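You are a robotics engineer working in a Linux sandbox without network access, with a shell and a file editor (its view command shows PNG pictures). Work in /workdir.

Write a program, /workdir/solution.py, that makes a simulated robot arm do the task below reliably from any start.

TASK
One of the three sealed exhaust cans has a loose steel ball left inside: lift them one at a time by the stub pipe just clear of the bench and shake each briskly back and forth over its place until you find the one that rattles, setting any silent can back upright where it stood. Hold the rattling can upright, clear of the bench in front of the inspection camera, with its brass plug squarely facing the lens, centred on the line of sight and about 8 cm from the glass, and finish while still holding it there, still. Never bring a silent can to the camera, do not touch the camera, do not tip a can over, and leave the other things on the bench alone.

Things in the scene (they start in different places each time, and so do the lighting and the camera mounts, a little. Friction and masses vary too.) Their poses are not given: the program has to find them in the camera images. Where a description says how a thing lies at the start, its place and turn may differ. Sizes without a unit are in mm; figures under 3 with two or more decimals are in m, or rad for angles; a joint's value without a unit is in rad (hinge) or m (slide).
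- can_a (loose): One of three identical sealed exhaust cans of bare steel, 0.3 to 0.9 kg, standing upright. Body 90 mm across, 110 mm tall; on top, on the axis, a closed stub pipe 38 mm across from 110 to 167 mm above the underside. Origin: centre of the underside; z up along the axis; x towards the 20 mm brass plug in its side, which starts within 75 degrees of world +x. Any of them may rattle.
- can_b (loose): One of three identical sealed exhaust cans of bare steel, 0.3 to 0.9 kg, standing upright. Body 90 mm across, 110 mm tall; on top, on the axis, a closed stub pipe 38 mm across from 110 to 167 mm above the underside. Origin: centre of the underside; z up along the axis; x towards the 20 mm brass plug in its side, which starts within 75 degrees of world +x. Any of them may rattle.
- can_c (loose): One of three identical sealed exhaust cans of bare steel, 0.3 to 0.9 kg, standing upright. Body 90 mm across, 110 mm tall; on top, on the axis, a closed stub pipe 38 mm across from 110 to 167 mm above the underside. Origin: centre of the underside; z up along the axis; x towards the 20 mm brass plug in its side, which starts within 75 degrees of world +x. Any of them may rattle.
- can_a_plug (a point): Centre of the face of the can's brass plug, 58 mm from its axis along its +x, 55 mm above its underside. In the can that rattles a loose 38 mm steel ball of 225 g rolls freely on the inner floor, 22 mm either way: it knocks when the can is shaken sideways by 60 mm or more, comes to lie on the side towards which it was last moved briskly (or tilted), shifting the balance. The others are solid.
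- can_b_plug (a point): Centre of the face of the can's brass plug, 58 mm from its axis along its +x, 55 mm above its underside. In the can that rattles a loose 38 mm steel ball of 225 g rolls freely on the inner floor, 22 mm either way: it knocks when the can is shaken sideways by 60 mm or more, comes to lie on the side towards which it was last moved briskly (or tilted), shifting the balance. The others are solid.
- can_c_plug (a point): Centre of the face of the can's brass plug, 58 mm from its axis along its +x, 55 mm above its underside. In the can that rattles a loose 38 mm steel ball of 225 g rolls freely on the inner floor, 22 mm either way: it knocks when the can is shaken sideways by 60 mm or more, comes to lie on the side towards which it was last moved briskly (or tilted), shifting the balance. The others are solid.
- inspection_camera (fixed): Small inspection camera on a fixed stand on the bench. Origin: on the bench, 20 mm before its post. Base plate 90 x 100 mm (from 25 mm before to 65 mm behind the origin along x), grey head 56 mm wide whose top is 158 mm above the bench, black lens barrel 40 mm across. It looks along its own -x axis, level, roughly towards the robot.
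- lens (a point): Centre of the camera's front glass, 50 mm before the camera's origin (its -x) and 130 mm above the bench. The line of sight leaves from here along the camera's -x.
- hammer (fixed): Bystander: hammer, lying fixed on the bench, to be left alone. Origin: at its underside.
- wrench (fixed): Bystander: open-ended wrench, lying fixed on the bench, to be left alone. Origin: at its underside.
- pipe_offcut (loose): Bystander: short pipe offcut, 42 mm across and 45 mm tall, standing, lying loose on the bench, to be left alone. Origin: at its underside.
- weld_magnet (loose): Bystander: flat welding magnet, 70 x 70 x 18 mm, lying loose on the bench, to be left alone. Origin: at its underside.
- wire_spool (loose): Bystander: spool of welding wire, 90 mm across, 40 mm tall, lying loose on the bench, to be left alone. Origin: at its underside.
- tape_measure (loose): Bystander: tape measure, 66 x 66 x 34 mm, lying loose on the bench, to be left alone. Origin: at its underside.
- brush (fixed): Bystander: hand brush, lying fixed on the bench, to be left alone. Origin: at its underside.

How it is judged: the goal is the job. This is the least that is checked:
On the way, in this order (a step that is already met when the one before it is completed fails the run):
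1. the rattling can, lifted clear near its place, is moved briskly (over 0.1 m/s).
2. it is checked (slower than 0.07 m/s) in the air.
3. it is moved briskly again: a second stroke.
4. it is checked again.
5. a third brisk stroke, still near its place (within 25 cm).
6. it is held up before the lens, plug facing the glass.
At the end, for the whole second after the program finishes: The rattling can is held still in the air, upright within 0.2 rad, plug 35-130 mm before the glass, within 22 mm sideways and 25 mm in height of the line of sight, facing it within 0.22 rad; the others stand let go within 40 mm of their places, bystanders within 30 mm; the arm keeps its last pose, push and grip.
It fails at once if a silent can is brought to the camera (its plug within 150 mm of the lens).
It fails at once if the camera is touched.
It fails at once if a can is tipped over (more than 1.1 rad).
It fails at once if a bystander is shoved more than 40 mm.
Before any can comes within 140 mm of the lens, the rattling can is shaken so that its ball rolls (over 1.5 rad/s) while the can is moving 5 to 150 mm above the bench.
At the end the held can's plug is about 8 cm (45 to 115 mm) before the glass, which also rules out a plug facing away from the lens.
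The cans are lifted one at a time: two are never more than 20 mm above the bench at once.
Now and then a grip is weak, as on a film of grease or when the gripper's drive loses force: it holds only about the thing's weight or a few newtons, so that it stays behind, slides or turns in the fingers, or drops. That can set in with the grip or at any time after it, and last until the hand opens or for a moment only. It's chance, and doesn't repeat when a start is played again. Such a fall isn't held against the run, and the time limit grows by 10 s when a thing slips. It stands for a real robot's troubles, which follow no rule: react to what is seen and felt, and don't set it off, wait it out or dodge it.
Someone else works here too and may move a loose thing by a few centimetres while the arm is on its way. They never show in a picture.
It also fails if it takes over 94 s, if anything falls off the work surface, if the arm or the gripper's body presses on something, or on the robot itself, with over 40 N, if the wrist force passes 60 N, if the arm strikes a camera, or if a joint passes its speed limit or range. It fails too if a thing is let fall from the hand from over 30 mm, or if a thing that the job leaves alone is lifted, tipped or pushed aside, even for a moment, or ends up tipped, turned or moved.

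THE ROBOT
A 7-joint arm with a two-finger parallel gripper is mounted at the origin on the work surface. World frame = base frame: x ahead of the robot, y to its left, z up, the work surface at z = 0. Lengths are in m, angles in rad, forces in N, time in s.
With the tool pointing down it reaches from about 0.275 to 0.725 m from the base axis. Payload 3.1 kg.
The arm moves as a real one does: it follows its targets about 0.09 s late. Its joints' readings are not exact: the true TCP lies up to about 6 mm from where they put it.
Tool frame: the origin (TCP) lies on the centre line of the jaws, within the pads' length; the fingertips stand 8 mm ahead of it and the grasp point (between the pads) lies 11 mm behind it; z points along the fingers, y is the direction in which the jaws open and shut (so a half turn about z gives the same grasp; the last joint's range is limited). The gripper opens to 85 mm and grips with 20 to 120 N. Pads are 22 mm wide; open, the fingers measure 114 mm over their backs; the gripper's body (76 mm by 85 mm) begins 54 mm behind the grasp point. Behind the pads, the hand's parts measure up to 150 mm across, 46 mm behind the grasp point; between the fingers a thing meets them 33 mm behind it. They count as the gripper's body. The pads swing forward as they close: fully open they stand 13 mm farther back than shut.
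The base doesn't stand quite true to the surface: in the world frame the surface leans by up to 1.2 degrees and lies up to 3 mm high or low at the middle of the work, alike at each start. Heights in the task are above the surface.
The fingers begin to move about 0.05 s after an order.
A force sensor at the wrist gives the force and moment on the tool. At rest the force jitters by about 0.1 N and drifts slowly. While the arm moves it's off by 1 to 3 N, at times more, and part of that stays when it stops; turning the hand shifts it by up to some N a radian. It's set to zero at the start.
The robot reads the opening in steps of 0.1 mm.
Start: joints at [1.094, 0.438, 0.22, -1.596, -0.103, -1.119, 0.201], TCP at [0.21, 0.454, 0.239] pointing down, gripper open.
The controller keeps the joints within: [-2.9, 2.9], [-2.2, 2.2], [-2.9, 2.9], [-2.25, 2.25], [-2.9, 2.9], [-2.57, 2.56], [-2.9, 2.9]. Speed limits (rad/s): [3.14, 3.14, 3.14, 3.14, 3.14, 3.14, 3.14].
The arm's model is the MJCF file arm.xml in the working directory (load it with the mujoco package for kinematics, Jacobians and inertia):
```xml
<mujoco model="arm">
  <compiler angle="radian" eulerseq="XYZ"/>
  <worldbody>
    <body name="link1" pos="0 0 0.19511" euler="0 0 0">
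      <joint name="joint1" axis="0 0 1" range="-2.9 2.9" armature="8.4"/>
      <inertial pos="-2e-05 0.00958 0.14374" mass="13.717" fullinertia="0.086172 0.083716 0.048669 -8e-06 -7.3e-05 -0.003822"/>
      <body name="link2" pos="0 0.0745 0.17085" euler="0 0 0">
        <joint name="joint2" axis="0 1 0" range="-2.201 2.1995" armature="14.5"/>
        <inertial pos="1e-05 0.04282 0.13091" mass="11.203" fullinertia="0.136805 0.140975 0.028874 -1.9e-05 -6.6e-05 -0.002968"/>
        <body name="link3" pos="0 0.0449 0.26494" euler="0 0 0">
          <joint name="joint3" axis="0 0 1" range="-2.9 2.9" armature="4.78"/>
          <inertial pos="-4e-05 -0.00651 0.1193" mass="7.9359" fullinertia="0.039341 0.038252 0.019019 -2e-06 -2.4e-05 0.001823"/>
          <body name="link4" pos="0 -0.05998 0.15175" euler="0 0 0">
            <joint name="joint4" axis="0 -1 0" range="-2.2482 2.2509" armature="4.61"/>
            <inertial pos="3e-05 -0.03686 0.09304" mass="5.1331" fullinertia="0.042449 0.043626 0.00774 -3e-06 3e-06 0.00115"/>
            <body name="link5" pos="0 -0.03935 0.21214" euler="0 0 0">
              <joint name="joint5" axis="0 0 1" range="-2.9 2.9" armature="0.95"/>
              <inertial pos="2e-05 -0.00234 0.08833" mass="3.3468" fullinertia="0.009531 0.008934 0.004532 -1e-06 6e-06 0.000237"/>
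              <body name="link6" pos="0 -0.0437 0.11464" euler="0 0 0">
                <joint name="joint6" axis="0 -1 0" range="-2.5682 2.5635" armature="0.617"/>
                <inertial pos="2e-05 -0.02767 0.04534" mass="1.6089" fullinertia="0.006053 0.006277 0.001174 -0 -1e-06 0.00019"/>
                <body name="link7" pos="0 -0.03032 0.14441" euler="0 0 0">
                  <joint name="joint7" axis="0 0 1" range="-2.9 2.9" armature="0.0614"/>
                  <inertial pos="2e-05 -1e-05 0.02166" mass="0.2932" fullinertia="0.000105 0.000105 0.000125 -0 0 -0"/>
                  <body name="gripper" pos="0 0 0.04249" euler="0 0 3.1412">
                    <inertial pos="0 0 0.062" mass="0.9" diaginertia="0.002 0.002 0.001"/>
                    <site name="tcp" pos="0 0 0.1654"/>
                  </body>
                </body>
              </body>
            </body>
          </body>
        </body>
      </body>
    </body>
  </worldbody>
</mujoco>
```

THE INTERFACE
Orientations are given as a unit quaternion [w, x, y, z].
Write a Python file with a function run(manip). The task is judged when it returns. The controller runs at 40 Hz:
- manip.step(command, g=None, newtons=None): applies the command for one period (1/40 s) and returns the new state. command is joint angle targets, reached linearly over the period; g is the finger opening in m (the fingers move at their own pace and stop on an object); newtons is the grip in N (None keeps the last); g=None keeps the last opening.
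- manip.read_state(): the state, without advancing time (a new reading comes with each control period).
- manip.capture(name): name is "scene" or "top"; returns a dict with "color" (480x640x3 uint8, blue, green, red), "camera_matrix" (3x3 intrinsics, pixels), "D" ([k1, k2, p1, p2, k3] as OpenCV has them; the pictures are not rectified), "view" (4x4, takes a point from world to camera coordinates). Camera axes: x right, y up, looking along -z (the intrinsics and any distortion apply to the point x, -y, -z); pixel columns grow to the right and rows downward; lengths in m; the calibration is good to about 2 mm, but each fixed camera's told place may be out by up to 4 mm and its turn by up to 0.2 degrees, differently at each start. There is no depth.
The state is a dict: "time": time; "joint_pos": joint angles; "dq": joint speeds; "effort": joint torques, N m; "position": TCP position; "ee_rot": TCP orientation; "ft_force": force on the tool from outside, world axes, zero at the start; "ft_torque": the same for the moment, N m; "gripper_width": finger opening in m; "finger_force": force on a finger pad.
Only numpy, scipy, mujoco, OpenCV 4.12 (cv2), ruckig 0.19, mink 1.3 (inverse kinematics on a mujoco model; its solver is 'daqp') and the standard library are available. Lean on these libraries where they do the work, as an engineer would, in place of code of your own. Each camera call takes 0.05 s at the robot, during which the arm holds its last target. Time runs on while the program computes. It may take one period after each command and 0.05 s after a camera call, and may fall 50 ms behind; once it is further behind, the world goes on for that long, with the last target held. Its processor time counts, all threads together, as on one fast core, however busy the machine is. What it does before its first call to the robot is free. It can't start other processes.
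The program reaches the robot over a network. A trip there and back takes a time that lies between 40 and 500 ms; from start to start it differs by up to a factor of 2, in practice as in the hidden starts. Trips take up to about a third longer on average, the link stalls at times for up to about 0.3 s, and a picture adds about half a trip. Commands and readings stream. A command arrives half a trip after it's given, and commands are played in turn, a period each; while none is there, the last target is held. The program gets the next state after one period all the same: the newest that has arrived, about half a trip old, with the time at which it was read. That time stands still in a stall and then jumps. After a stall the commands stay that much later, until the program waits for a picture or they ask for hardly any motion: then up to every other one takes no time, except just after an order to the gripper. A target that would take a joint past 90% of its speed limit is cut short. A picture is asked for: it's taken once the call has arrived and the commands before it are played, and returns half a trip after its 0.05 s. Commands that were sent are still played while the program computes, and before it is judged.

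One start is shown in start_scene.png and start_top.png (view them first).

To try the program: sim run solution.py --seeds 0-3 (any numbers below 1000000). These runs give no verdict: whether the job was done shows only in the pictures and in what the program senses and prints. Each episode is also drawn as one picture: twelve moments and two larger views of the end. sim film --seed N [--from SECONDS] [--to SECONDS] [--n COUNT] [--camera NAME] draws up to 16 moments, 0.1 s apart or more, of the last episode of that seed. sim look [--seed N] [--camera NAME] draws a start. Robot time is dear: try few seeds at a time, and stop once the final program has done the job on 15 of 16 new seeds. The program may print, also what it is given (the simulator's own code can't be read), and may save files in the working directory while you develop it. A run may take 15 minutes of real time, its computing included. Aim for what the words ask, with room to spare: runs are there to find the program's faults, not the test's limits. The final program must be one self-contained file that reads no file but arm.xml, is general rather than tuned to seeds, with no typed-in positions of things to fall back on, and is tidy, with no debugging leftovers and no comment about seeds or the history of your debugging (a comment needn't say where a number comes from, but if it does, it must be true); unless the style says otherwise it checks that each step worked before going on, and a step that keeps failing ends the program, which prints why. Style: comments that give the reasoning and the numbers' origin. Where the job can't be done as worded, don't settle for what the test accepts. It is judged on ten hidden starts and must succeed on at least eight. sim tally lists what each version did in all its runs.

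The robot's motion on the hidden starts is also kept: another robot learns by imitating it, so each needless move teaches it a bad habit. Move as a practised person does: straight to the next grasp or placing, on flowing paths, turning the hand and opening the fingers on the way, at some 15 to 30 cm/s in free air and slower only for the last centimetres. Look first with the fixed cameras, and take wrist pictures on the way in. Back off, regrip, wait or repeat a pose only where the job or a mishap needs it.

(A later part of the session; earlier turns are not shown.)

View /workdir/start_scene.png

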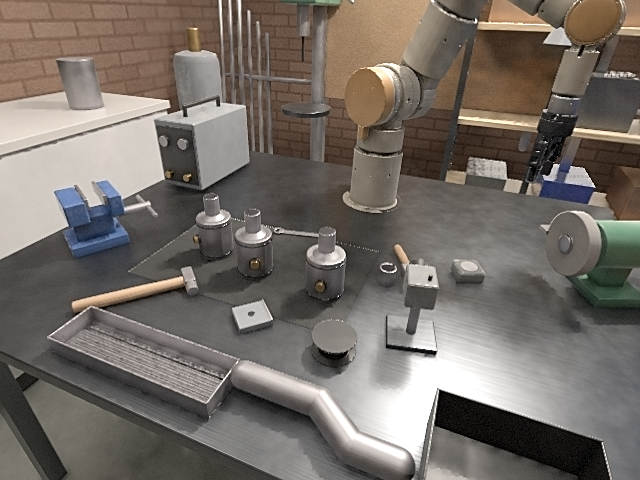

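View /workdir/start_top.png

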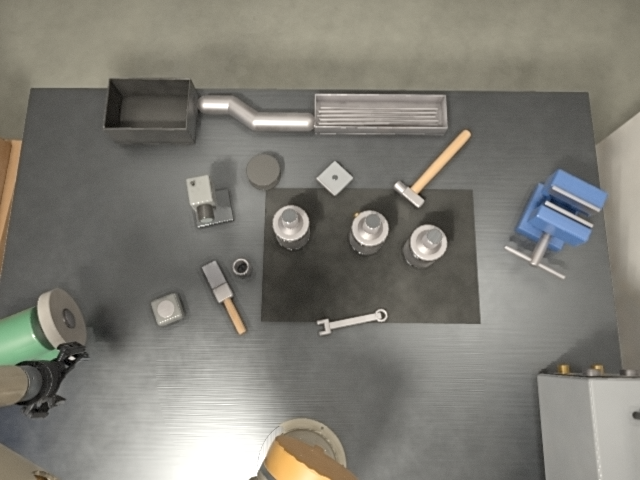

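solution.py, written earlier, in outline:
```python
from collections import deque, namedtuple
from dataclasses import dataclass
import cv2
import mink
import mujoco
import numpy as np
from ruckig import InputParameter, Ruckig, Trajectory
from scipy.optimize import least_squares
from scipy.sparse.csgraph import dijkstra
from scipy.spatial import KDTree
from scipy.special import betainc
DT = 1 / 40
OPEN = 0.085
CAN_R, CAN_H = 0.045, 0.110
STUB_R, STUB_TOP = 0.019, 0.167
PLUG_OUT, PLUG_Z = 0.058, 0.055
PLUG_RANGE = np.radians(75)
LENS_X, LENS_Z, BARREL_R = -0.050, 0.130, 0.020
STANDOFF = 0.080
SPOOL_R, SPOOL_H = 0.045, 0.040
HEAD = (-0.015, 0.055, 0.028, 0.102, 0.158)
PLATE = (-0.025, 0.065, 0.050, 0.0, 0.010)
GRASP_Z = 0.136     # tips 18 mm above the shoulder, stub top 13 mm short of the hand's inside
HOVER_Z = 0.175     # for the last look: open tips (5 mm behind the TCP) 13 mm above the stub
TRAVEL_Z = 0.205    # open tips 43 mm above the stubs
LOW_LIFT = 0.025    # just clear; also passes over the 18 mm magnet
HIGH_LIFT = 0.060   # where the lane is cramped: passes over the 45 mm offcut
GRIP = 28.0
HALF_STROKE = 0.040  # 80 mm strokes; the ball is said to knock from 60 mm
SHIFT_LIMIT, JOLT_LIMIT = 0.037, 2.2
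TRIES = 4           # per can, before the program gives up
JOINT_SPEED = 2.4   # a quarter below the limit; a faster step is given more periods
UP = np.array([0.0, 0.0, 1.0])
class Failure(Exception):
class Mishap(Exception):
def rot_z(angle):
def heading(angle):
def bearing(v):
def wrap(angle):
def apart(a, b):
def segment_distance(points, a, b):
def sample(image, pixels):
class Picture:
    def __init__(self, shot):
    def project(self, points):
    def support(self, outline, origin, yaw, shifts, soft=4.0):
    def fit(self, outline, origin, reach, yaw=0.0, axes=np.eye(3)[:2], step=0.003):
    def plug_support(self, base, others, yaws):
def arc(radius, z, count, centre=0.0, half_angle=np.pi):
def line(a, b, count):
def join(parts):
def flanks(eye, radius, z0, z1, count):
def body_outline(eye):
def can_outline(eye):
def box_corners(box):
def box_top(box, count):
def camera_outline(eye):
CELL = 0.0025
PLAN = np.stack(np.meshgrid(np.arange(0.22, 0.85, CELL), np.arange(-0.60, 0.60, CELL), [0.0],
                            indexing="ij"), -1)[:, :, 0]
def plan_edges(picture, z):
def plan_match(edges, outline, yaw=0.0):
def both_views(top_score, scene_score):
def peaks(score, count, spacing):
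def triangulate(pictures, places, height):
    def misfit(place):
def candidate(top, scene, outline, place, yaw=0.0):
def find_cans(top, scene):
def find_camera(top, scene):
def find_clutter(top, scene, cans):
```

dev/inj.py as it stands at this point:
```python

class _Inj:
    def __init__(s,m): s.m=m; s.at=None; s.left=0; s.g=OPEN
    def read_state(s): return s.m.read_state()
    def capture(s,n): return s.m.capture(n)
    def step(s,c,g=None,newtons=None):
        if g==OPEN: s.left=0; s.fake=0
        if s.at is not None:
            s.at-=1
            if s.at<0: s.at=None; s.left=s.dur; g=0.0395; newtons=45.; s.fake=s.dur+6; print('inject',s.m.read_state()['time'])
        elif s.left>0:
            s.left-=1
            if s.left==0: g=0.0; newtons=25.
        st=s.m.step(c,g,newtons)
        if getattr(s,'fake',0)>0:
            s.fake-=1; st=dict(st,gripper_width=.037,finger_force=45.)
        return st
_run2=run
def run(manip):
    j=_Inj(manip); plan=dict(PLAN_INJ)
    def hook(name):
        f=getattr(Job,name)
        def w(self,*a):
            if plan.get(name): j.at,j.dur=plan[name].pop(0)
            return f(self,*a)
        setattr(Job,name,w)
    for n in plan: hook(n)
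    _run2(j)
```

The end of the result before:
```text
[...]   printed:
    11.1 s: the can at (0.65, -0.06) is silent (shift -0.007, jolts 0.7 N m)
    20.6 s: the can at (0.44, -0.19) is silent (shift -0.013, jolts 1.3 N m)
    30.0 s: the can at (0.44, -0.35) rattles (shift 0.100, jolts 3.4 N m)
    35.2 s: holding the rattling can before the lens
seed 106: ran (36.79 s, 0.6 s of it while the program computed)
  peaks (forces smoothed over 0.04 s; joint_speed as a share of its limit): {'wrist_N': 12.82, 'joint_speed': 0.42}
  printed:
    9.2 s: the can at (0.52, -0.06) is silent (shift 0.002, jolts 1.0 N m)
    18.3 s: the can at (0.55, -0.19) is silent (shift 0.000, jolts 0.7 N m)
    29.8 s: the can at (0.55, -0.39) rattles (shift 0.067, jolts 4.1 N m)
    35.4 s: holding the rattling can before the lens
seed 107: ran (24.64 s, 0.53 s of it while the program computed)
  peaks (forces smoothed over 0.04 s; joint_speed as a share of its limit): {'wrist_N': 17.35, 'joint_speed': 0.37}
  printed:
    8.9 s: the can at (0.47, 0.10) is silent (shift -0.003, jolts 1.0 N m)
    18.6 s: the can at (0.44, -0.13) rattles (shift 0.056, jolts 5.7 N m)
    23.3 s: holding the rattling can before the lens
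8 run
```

```bash
cd /workdir; sim run solution.py --seeds 108-115 | grep -v drawn; python - <<'E'
import cv2,glob,numpy as np,os
ims=[cv2.imread(max(glob.glob(f'/workdir/pics/film_*_{s}.png'),key=os.path.getmtime)) for s in range(100,116)]
cv2.imwrite('/workdir/pics/p.png',np.vstack([np.hstack([m[675+50:675+370,20:500] for m in ims[i:i+4]]) for i in range(0,16,4)]))
cv2.imwrite('/workdir/pics/z.png',np.vstack([np.hstack([m[675+110:675+400,600+100:600+580] for m in ims[i:i+4]]) for i in range(0,16,4)]))
E
```

View /workdir/pics/z.png

View /workdir/pics/p.png

```text
seed 108: ran (23.76 s, 0.55 s of it while the program computed)
  peaks (forces smoothed over 0.04 s; joint_speed as a share of its limit): {'wrist_N': 14.31, 'joint_speed': 0.51}; upsets: ['can_a was moved 27 mm at 2.5 s']
  printed:
    9.4 s: the can at (0.47, -0.02) is silent (shift 0.007, jolts 1.2 N m)
    18.6 s: the can at (0.49, -0.18) rattles (shift 0.088, jolts 5.7 N m)
    22.4 s: holding the rattling can before the lens
seed 109: ran (34.62 s, 0.62 s of it while the program computed)
  peaks (forces smoothed over 0.04 s; joint_speed as a share of its limit): {'wrist_N': 18.59, 'joint_speed': 0.42}
  printed:
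    8.9 s: the can at (0.53, 0.06) is silent (shift -0.021, jolts 0.9 N m)
    18.6 s: the can at (0.51, -0.21) is silent (shift -0.004, jolts 0.9 N m)
    27.7 s: the can at (0.55, -0.35) rattles (shift 0.082, jolts 4.6 N m)
    33.3 s: holding the rattling can before the lens
seed 110: ran (33.35 s, 0.69 s of it while the program computed)
  peaks (forces smoothed over 0.04 s; joint_speed as a share of its limit): {'wrist_N': 15.14, 'joint_speed': 0.4}
  printed:
    8.9 s: the can at (0.52, 0.03) is silent (shift -0.001, jolts 1.3 N m)
    17.7 s: the can at (0.44, -0.15) is silent (shift -0.028, jolts 1.0 N m)
    27.0 s: the can at (0.56, -0.35) rattles (shift 0.072, jolts 3.9 N m)
    32.0 s: holding the rattling can before the lens
seed 111: ran (33.82 s, 0.44 s of it while the program computed)
  peaks (forces smoothed over 0.04 s; joint_speed as a share of its limit): {'wrist_N': 16.65, 'joint_speed': 0.46}
  printed:
    8.7 s: the can at (0.45, 0.03) is silent (shift 0.002, jolts 1.2 N m)
    18.3 s: the can at (0.51, -0.24) is silent (shift 0.002, jolts 0.8 N m)
    28.0 s: the can at (0.41, -0.42) rattles (shift 0.079, jolts 4.7 N m)
    32.5 s: holding the rattling can before the lens
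seed 112: ran (13.03 s, 0.57 s of it while the program computed)
  peaks (forces smoothed over 0.04 s; joint_speed as a share of its limit): {'wrist_N': 9.12, 'joint_speed': 0.38}
  printed:
    8.9 s: the can at (0.45, 0.01) rattles (shift 0.091, jolts 3.5 N m)
    11.7 s: holding the rattling can before the lens
seed 113: ran (12.6 s, 0.44 s of it while the program computed)
  peaks (forces smoothed over 0.04 s; joint_speed as a share of its limit): {'wrist_N': 10.47, 'joint_speed': 0.46}
  printed:
    8.8 s: the can at (0.53, 0.03) rattles (shift 0.099, jolts 4.8 N m)
    11.2 s: holding the rattling can before the lens
seed 114: ran (35.27 s, 0.34 s of it while the program computed)
  peaks (forces smoothed over 0.04 s; joint_speed as a share of its limit): {'wrist_N': 21.7, 'joint_speed': 0.4}
  printed:
    9.0 s: the can at (0.56, 0.01) is silent (shift 0.004, jolts 0.9 N m)
    18.8 s: the can at (0.40, -0.19) is silent (shift -0.007, jolts 1.3 N m)
    28.0 s: the can at (0.48, -0.48) rattles (shift 0.056, jolts 3.0 N m)
    33.9 s: holding the rattling can before the lens
seed 115: ran (13.43 s, 0.66 s of it while the program computed)
  peaks (forces smoothed over 0.04 s; joint_speed as a share of its limit): {'wrist_N': 10.79, 'joint_speed': 0.44}
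  printed:
    9.0 s: the can at (0.54, -0.03) rattles (shift 0.100, jolts 4.2 N m)
    12.1 s: holding the rattling can before the lens
8 run
```

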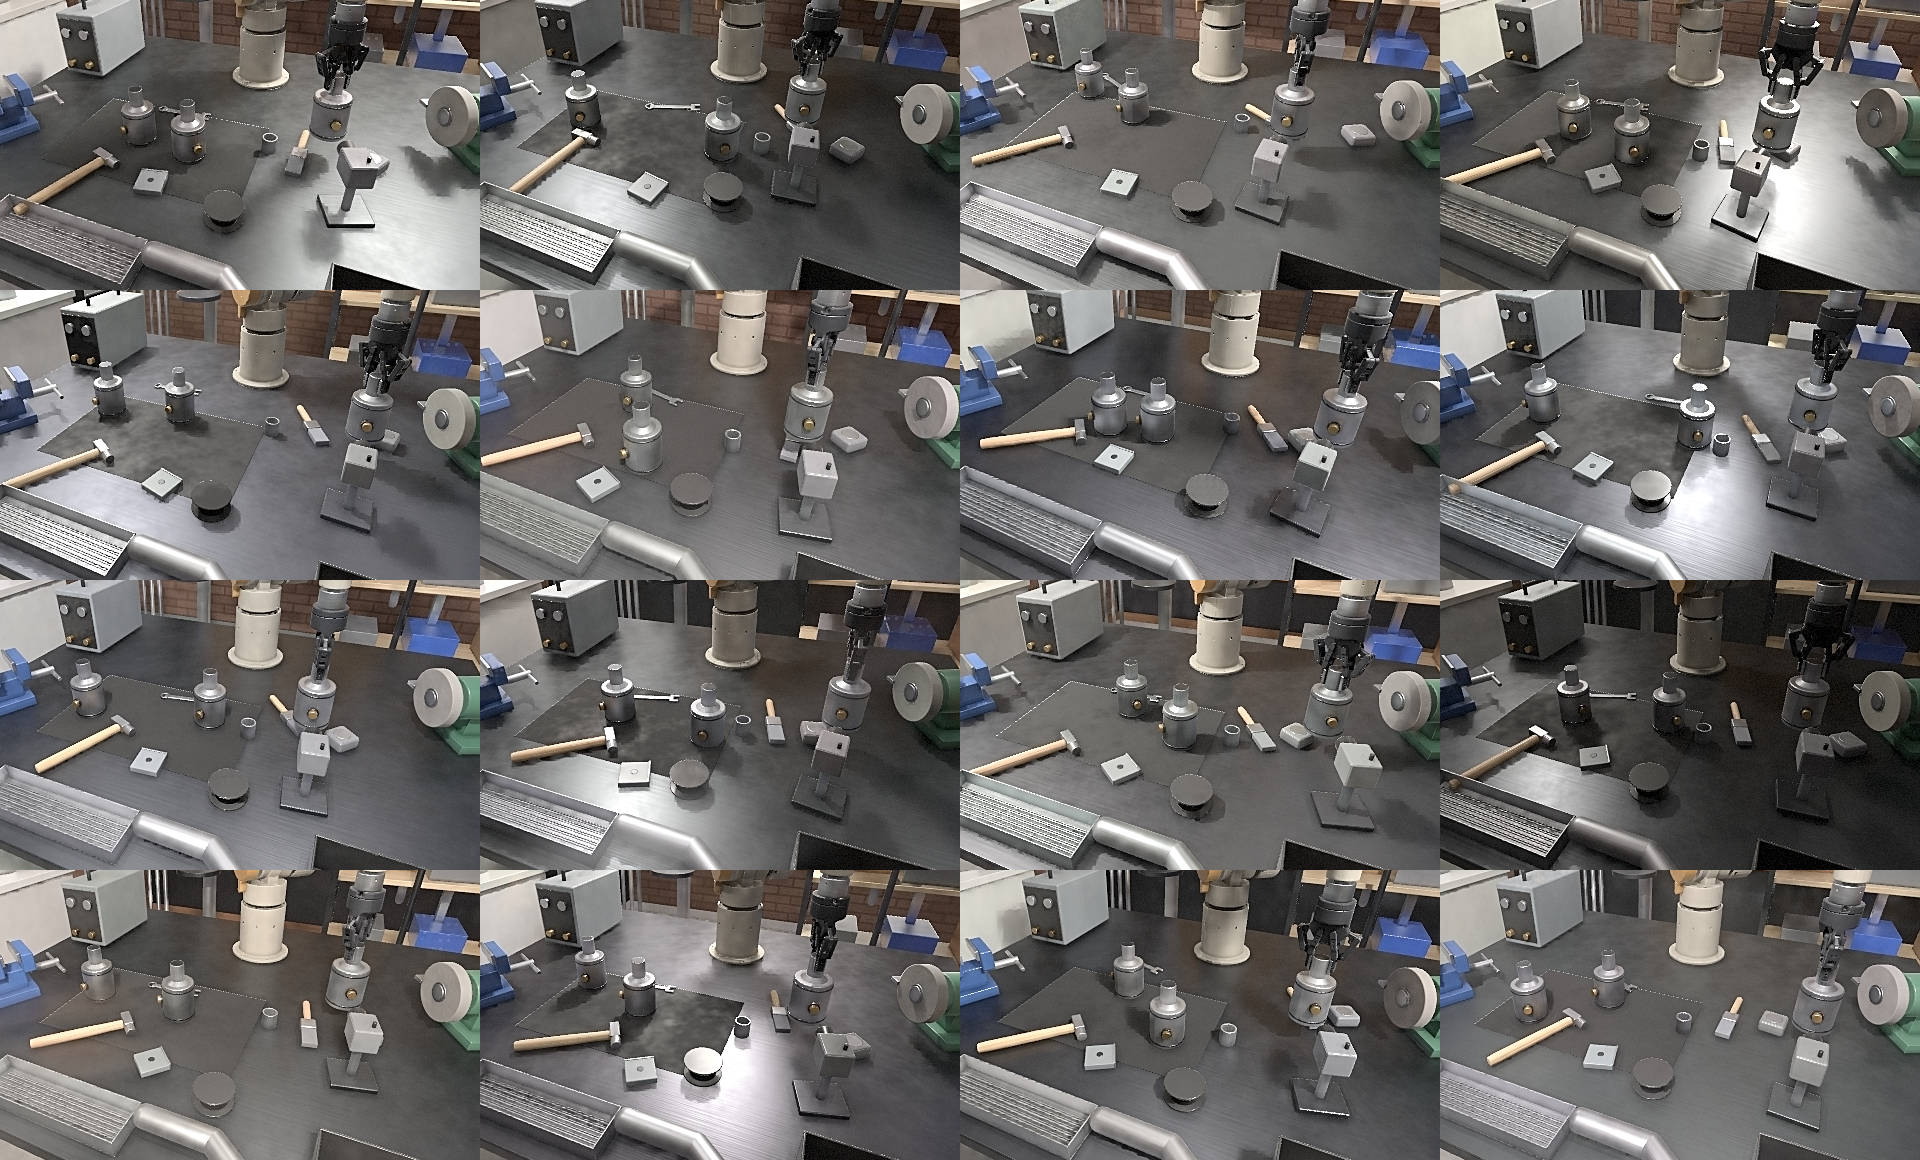

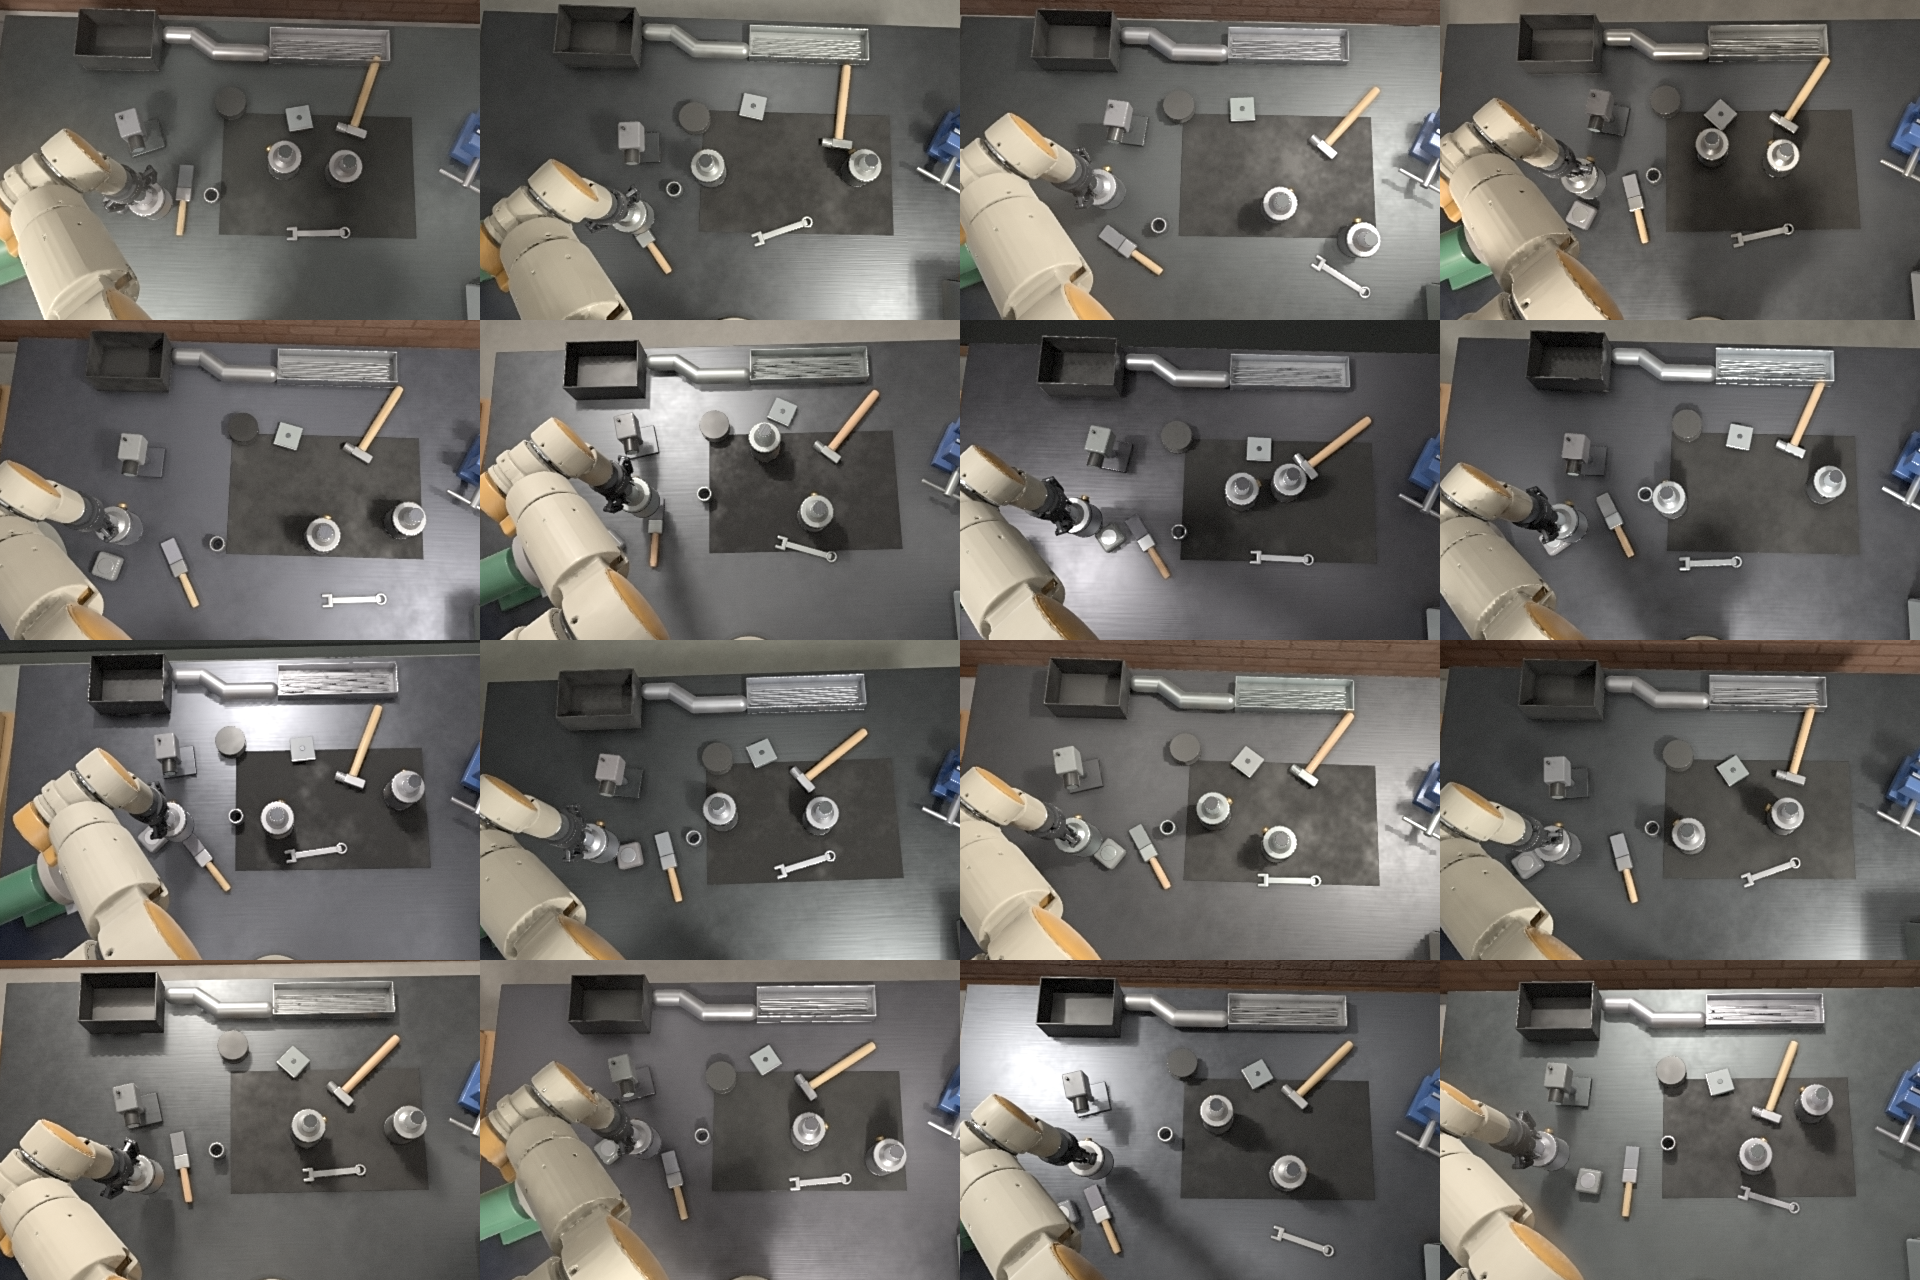

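```bash
cd /workdir; python - <<'E'
import cv2,glob,numpy as np,os,subprocess
T=[]
for s in range(100,116):
    f=subprocess.run(['sim','look','--seed',str(s),'--camera','top'],capture_output=True,text=True).stdout.split()[-1]
    a=cv2.resize(cv2.imread(f,0),(600,450),interpolation=cv2.INTER_AREA); b=cv2.imread(max(glob.glob(f'pics/film_*_{s}.png'),key=os.path.getmtime),0)[675:,:600]
    T.append(np.dstack([b,b,a])[90:330,150:470])
cv2.imwrite('pics/p.png',cv2.resize(np.vstack([np.hstack(T[i:i+4]) for i in range(0,16,4)]),None,fx=1.5,fy=1.5))
E
sed -i 's/newtons=25\./newtons=28./; s/newtons=45\./newtons=28./; s/finger_force=45\./finger_force=28./' dev/inj.py
(cat solution.py dev/rec.py; echo "PLAN_INJ={'shake':[(18,12)],'carry':[(12,3)]}"; cat dev/inj.py) > dev/fault.py; sim run dev/fault.py --seeds 104; sim tally | tail -12
```

View /workdir/pics/p.png

```text
seed 104: ran (22.82 s, 0.59 s of it while the program computed)
  peaks (forces smoothed over 0.04 s; joint_speed as a share of its limit): {'wrist_N': 16.67, 'joint_speed': 0.63}
  printed:
    inject 6.075
    6.5 s: the can slipped while being shaken
    13.8 s: the can at (0.51, 0.02) rattles (shift 0.074, jolts 3.6 N m)
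    inject 14.1083
    14.5 s: the can slipped while being carried
    21.4 s: holding the rattling can before the lens
    log bc42de
seed 104 drawn, picture: /workdir/pics/film_78_104.png
1 run
version 5, dev/probe.py: 1 runs, on seeds 3; peak wrist force 11 N, highest fall 2 mm, largest shift of a thing to be left alone 34 mm
version 6, dev/logged.py: 6 runs, on seeds 3-8; peak wrist force 17 N, highest fall 2 mm, largest shift of a thing to be left alone 778 mm
version 7, dev/logged.py: 6 runs, on seeds 8-13; peak wrist force 16 N, highest fall 2 mm, largest shift of a thing to be left alone 594 mm
version 8, dev/fault.py: 1 runs, on seeds 11; peak wrist force 10 N, highest fall 16 mm, largest shift of a thing to be left alone 282 mm
version 9, dev/fault.py: 1 runs, on seeds 9; peak wrist force 64 N, highest fall 0 mm, largest shift of a thing to be left alone 0 mm
version 10, dev/fault.py: 1 runs, on seeds 12; peak wrist force 10 N, highest fall 48 mm, largest shift of a thing to be left alone 568 mm
version 11, dev/fault.py: 1 runs, on seeds 9; peak wrist force 10 N, highest fall 4 mm, largest shift of a thing to be left alone 533 mm
version 12, dev/fault.py: 1 runs, on seeds 6; peak wrist force 47 N, highest fall 10 mm, largest shift of a thing to be left alone 775 mm
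version 13, dev/logged.py: 10 runs, on seeds 14-23; peak wrist force 18 N, highest fall 3 mm, largest shift of a thing to be left alone 646 mm
version 14, dev/fault.py: 2 runs, on seeds 0,16; peak wrist force 12 N, highest fall 3 mm, largest shift of a thing to be left alone 472 mm
version 15, solution.py as it stands: 16 runs, on seeds 100-115; peak wrist force 22 N, highest fall 3 mm, largest shift of a thing to be left alone 797 mm
version 16, dev/fault.py: 1 runs, on seeds 104; peak wrist force 17 N, highest fall 26 mm, largest shift of a thing to be left alone 373 mm
```

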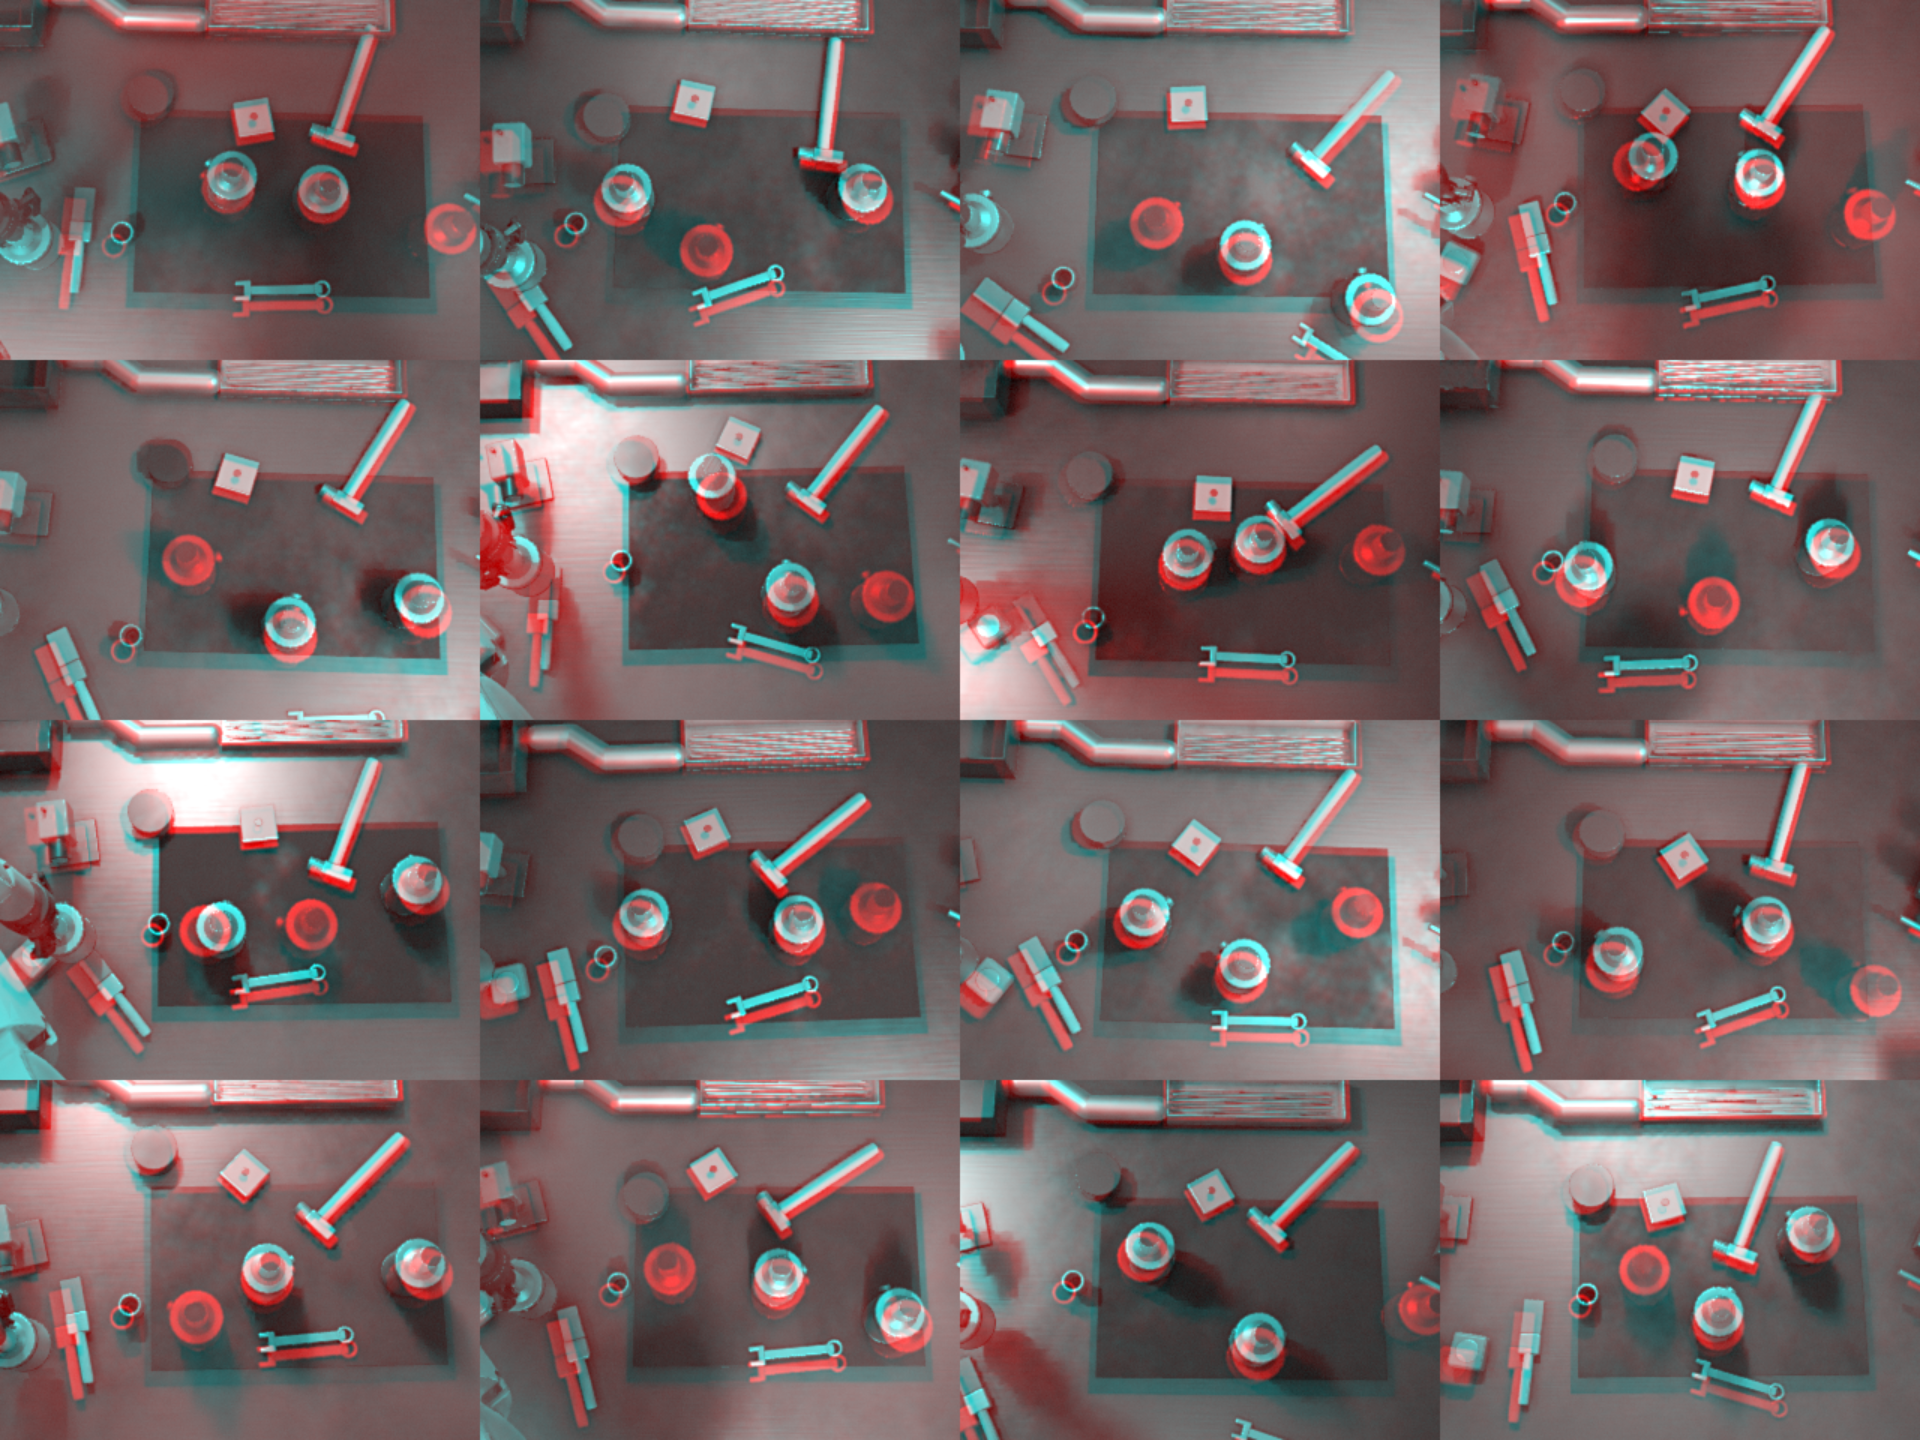

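```bash
cd /workdir; python - <<'E'
import cv2,glob,numpy as np,os,sys,pickle
sys.path.insert(0,'.')
T=[]
looks=sorted(glob.glob('pics/look_*.png'),key=os.path.getmtime)[-16:]
sift=cv2.SIFT_create()
for s,f in zip(range(100,116),looks):
    film=sorted(glob.glob(f'pics/film_*_{s}.png'),key=os.path.getmtime)[0]
    a=cv2.imread(f,0); b=cv2.imread(film,0)[675:,:600]
    (ka,da),(kb,db)=sift.detectAndCompute(a,None),sift.detectAndCompute(b,None)
    m=[x for x,y in cv2.BFMatcher().knnMatch(da,db,k=2) if x.distance<.7*y.distance]
    H,_=cv2.estimateAffine2D(np.float32([ka[x.queryIdx].pt for x in m]),np.float32([kb[x.trainIdx].pt for x in m]),ransacReprojThreshold=1.)
    a=cv2.warpAffine(a,H,(600,450)); T.append(np.dstack([b,b,a])[100:340,110:430])
cv2.imwrite('pics/p.png',cv2.resize(np.vstack([np.hstack(T[i:i+4]) for i in range(0,16,4)]),None,fx=1.5,fy=1.5))
from solution import *
for h,t in (('bc42de',373),):
    L,p=pickle.load(open(f'data/run_{h}.pkl','rb')); P=np.array([s['position'] for s in L if s['finger_force']>10]); print('can travelled',np.linalg.norm(P[-1]-P[0]),'tally',t)
E
sim tally | head -5
```

View /workdir/pics/p.png

```text
can travelled 0.3753738649092259 tally 373
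versions 1-4: 31 runs
version 5, dev/probe.py: 1 runs, on seeds 3; peak wrist force 11 N, highest fall 2 mm, largest shift of a thing to be left alone 34 mm
version 6, dev/logged.py: 6 runs, on seeds 3-8; peak wrist force 17 N, highest fall 2 mm, largest shift of a thing to be left alone 778 mm
version 7, dev/logged.py: 6 runs, on seeds 8-13; peak wrist force 16 N, highest fall 2 mm, largest shift of a thing to be left alone 594 mm
version 8, dev/fault.py: 1 runs, on seeds 11; peak wrist force 10 N, highest fall 16 mm, largest shift of a thing to be left alone 282 mm
```

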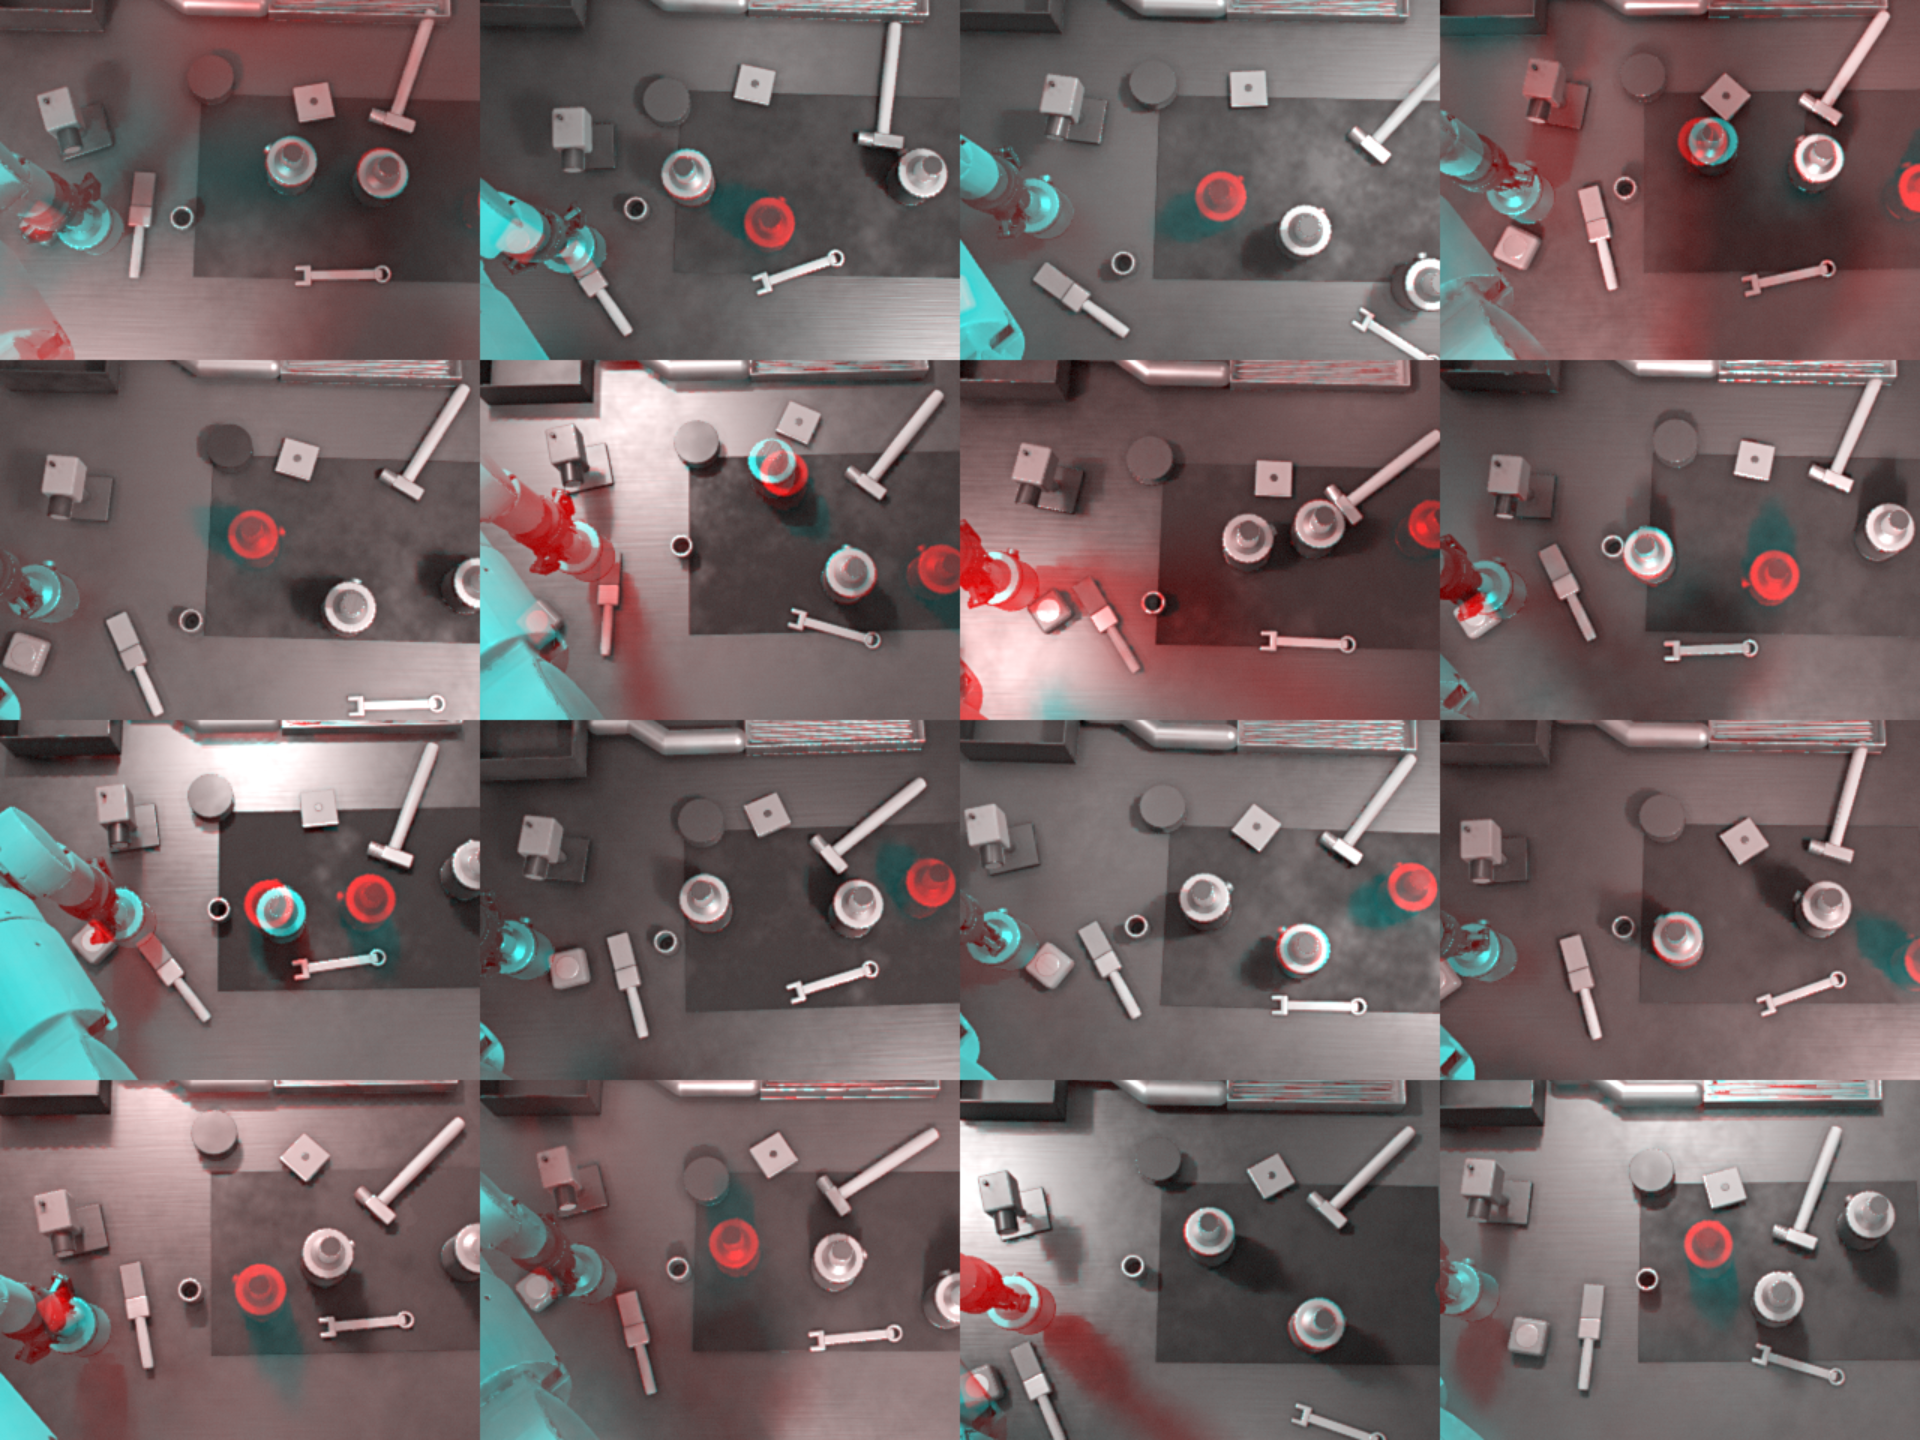

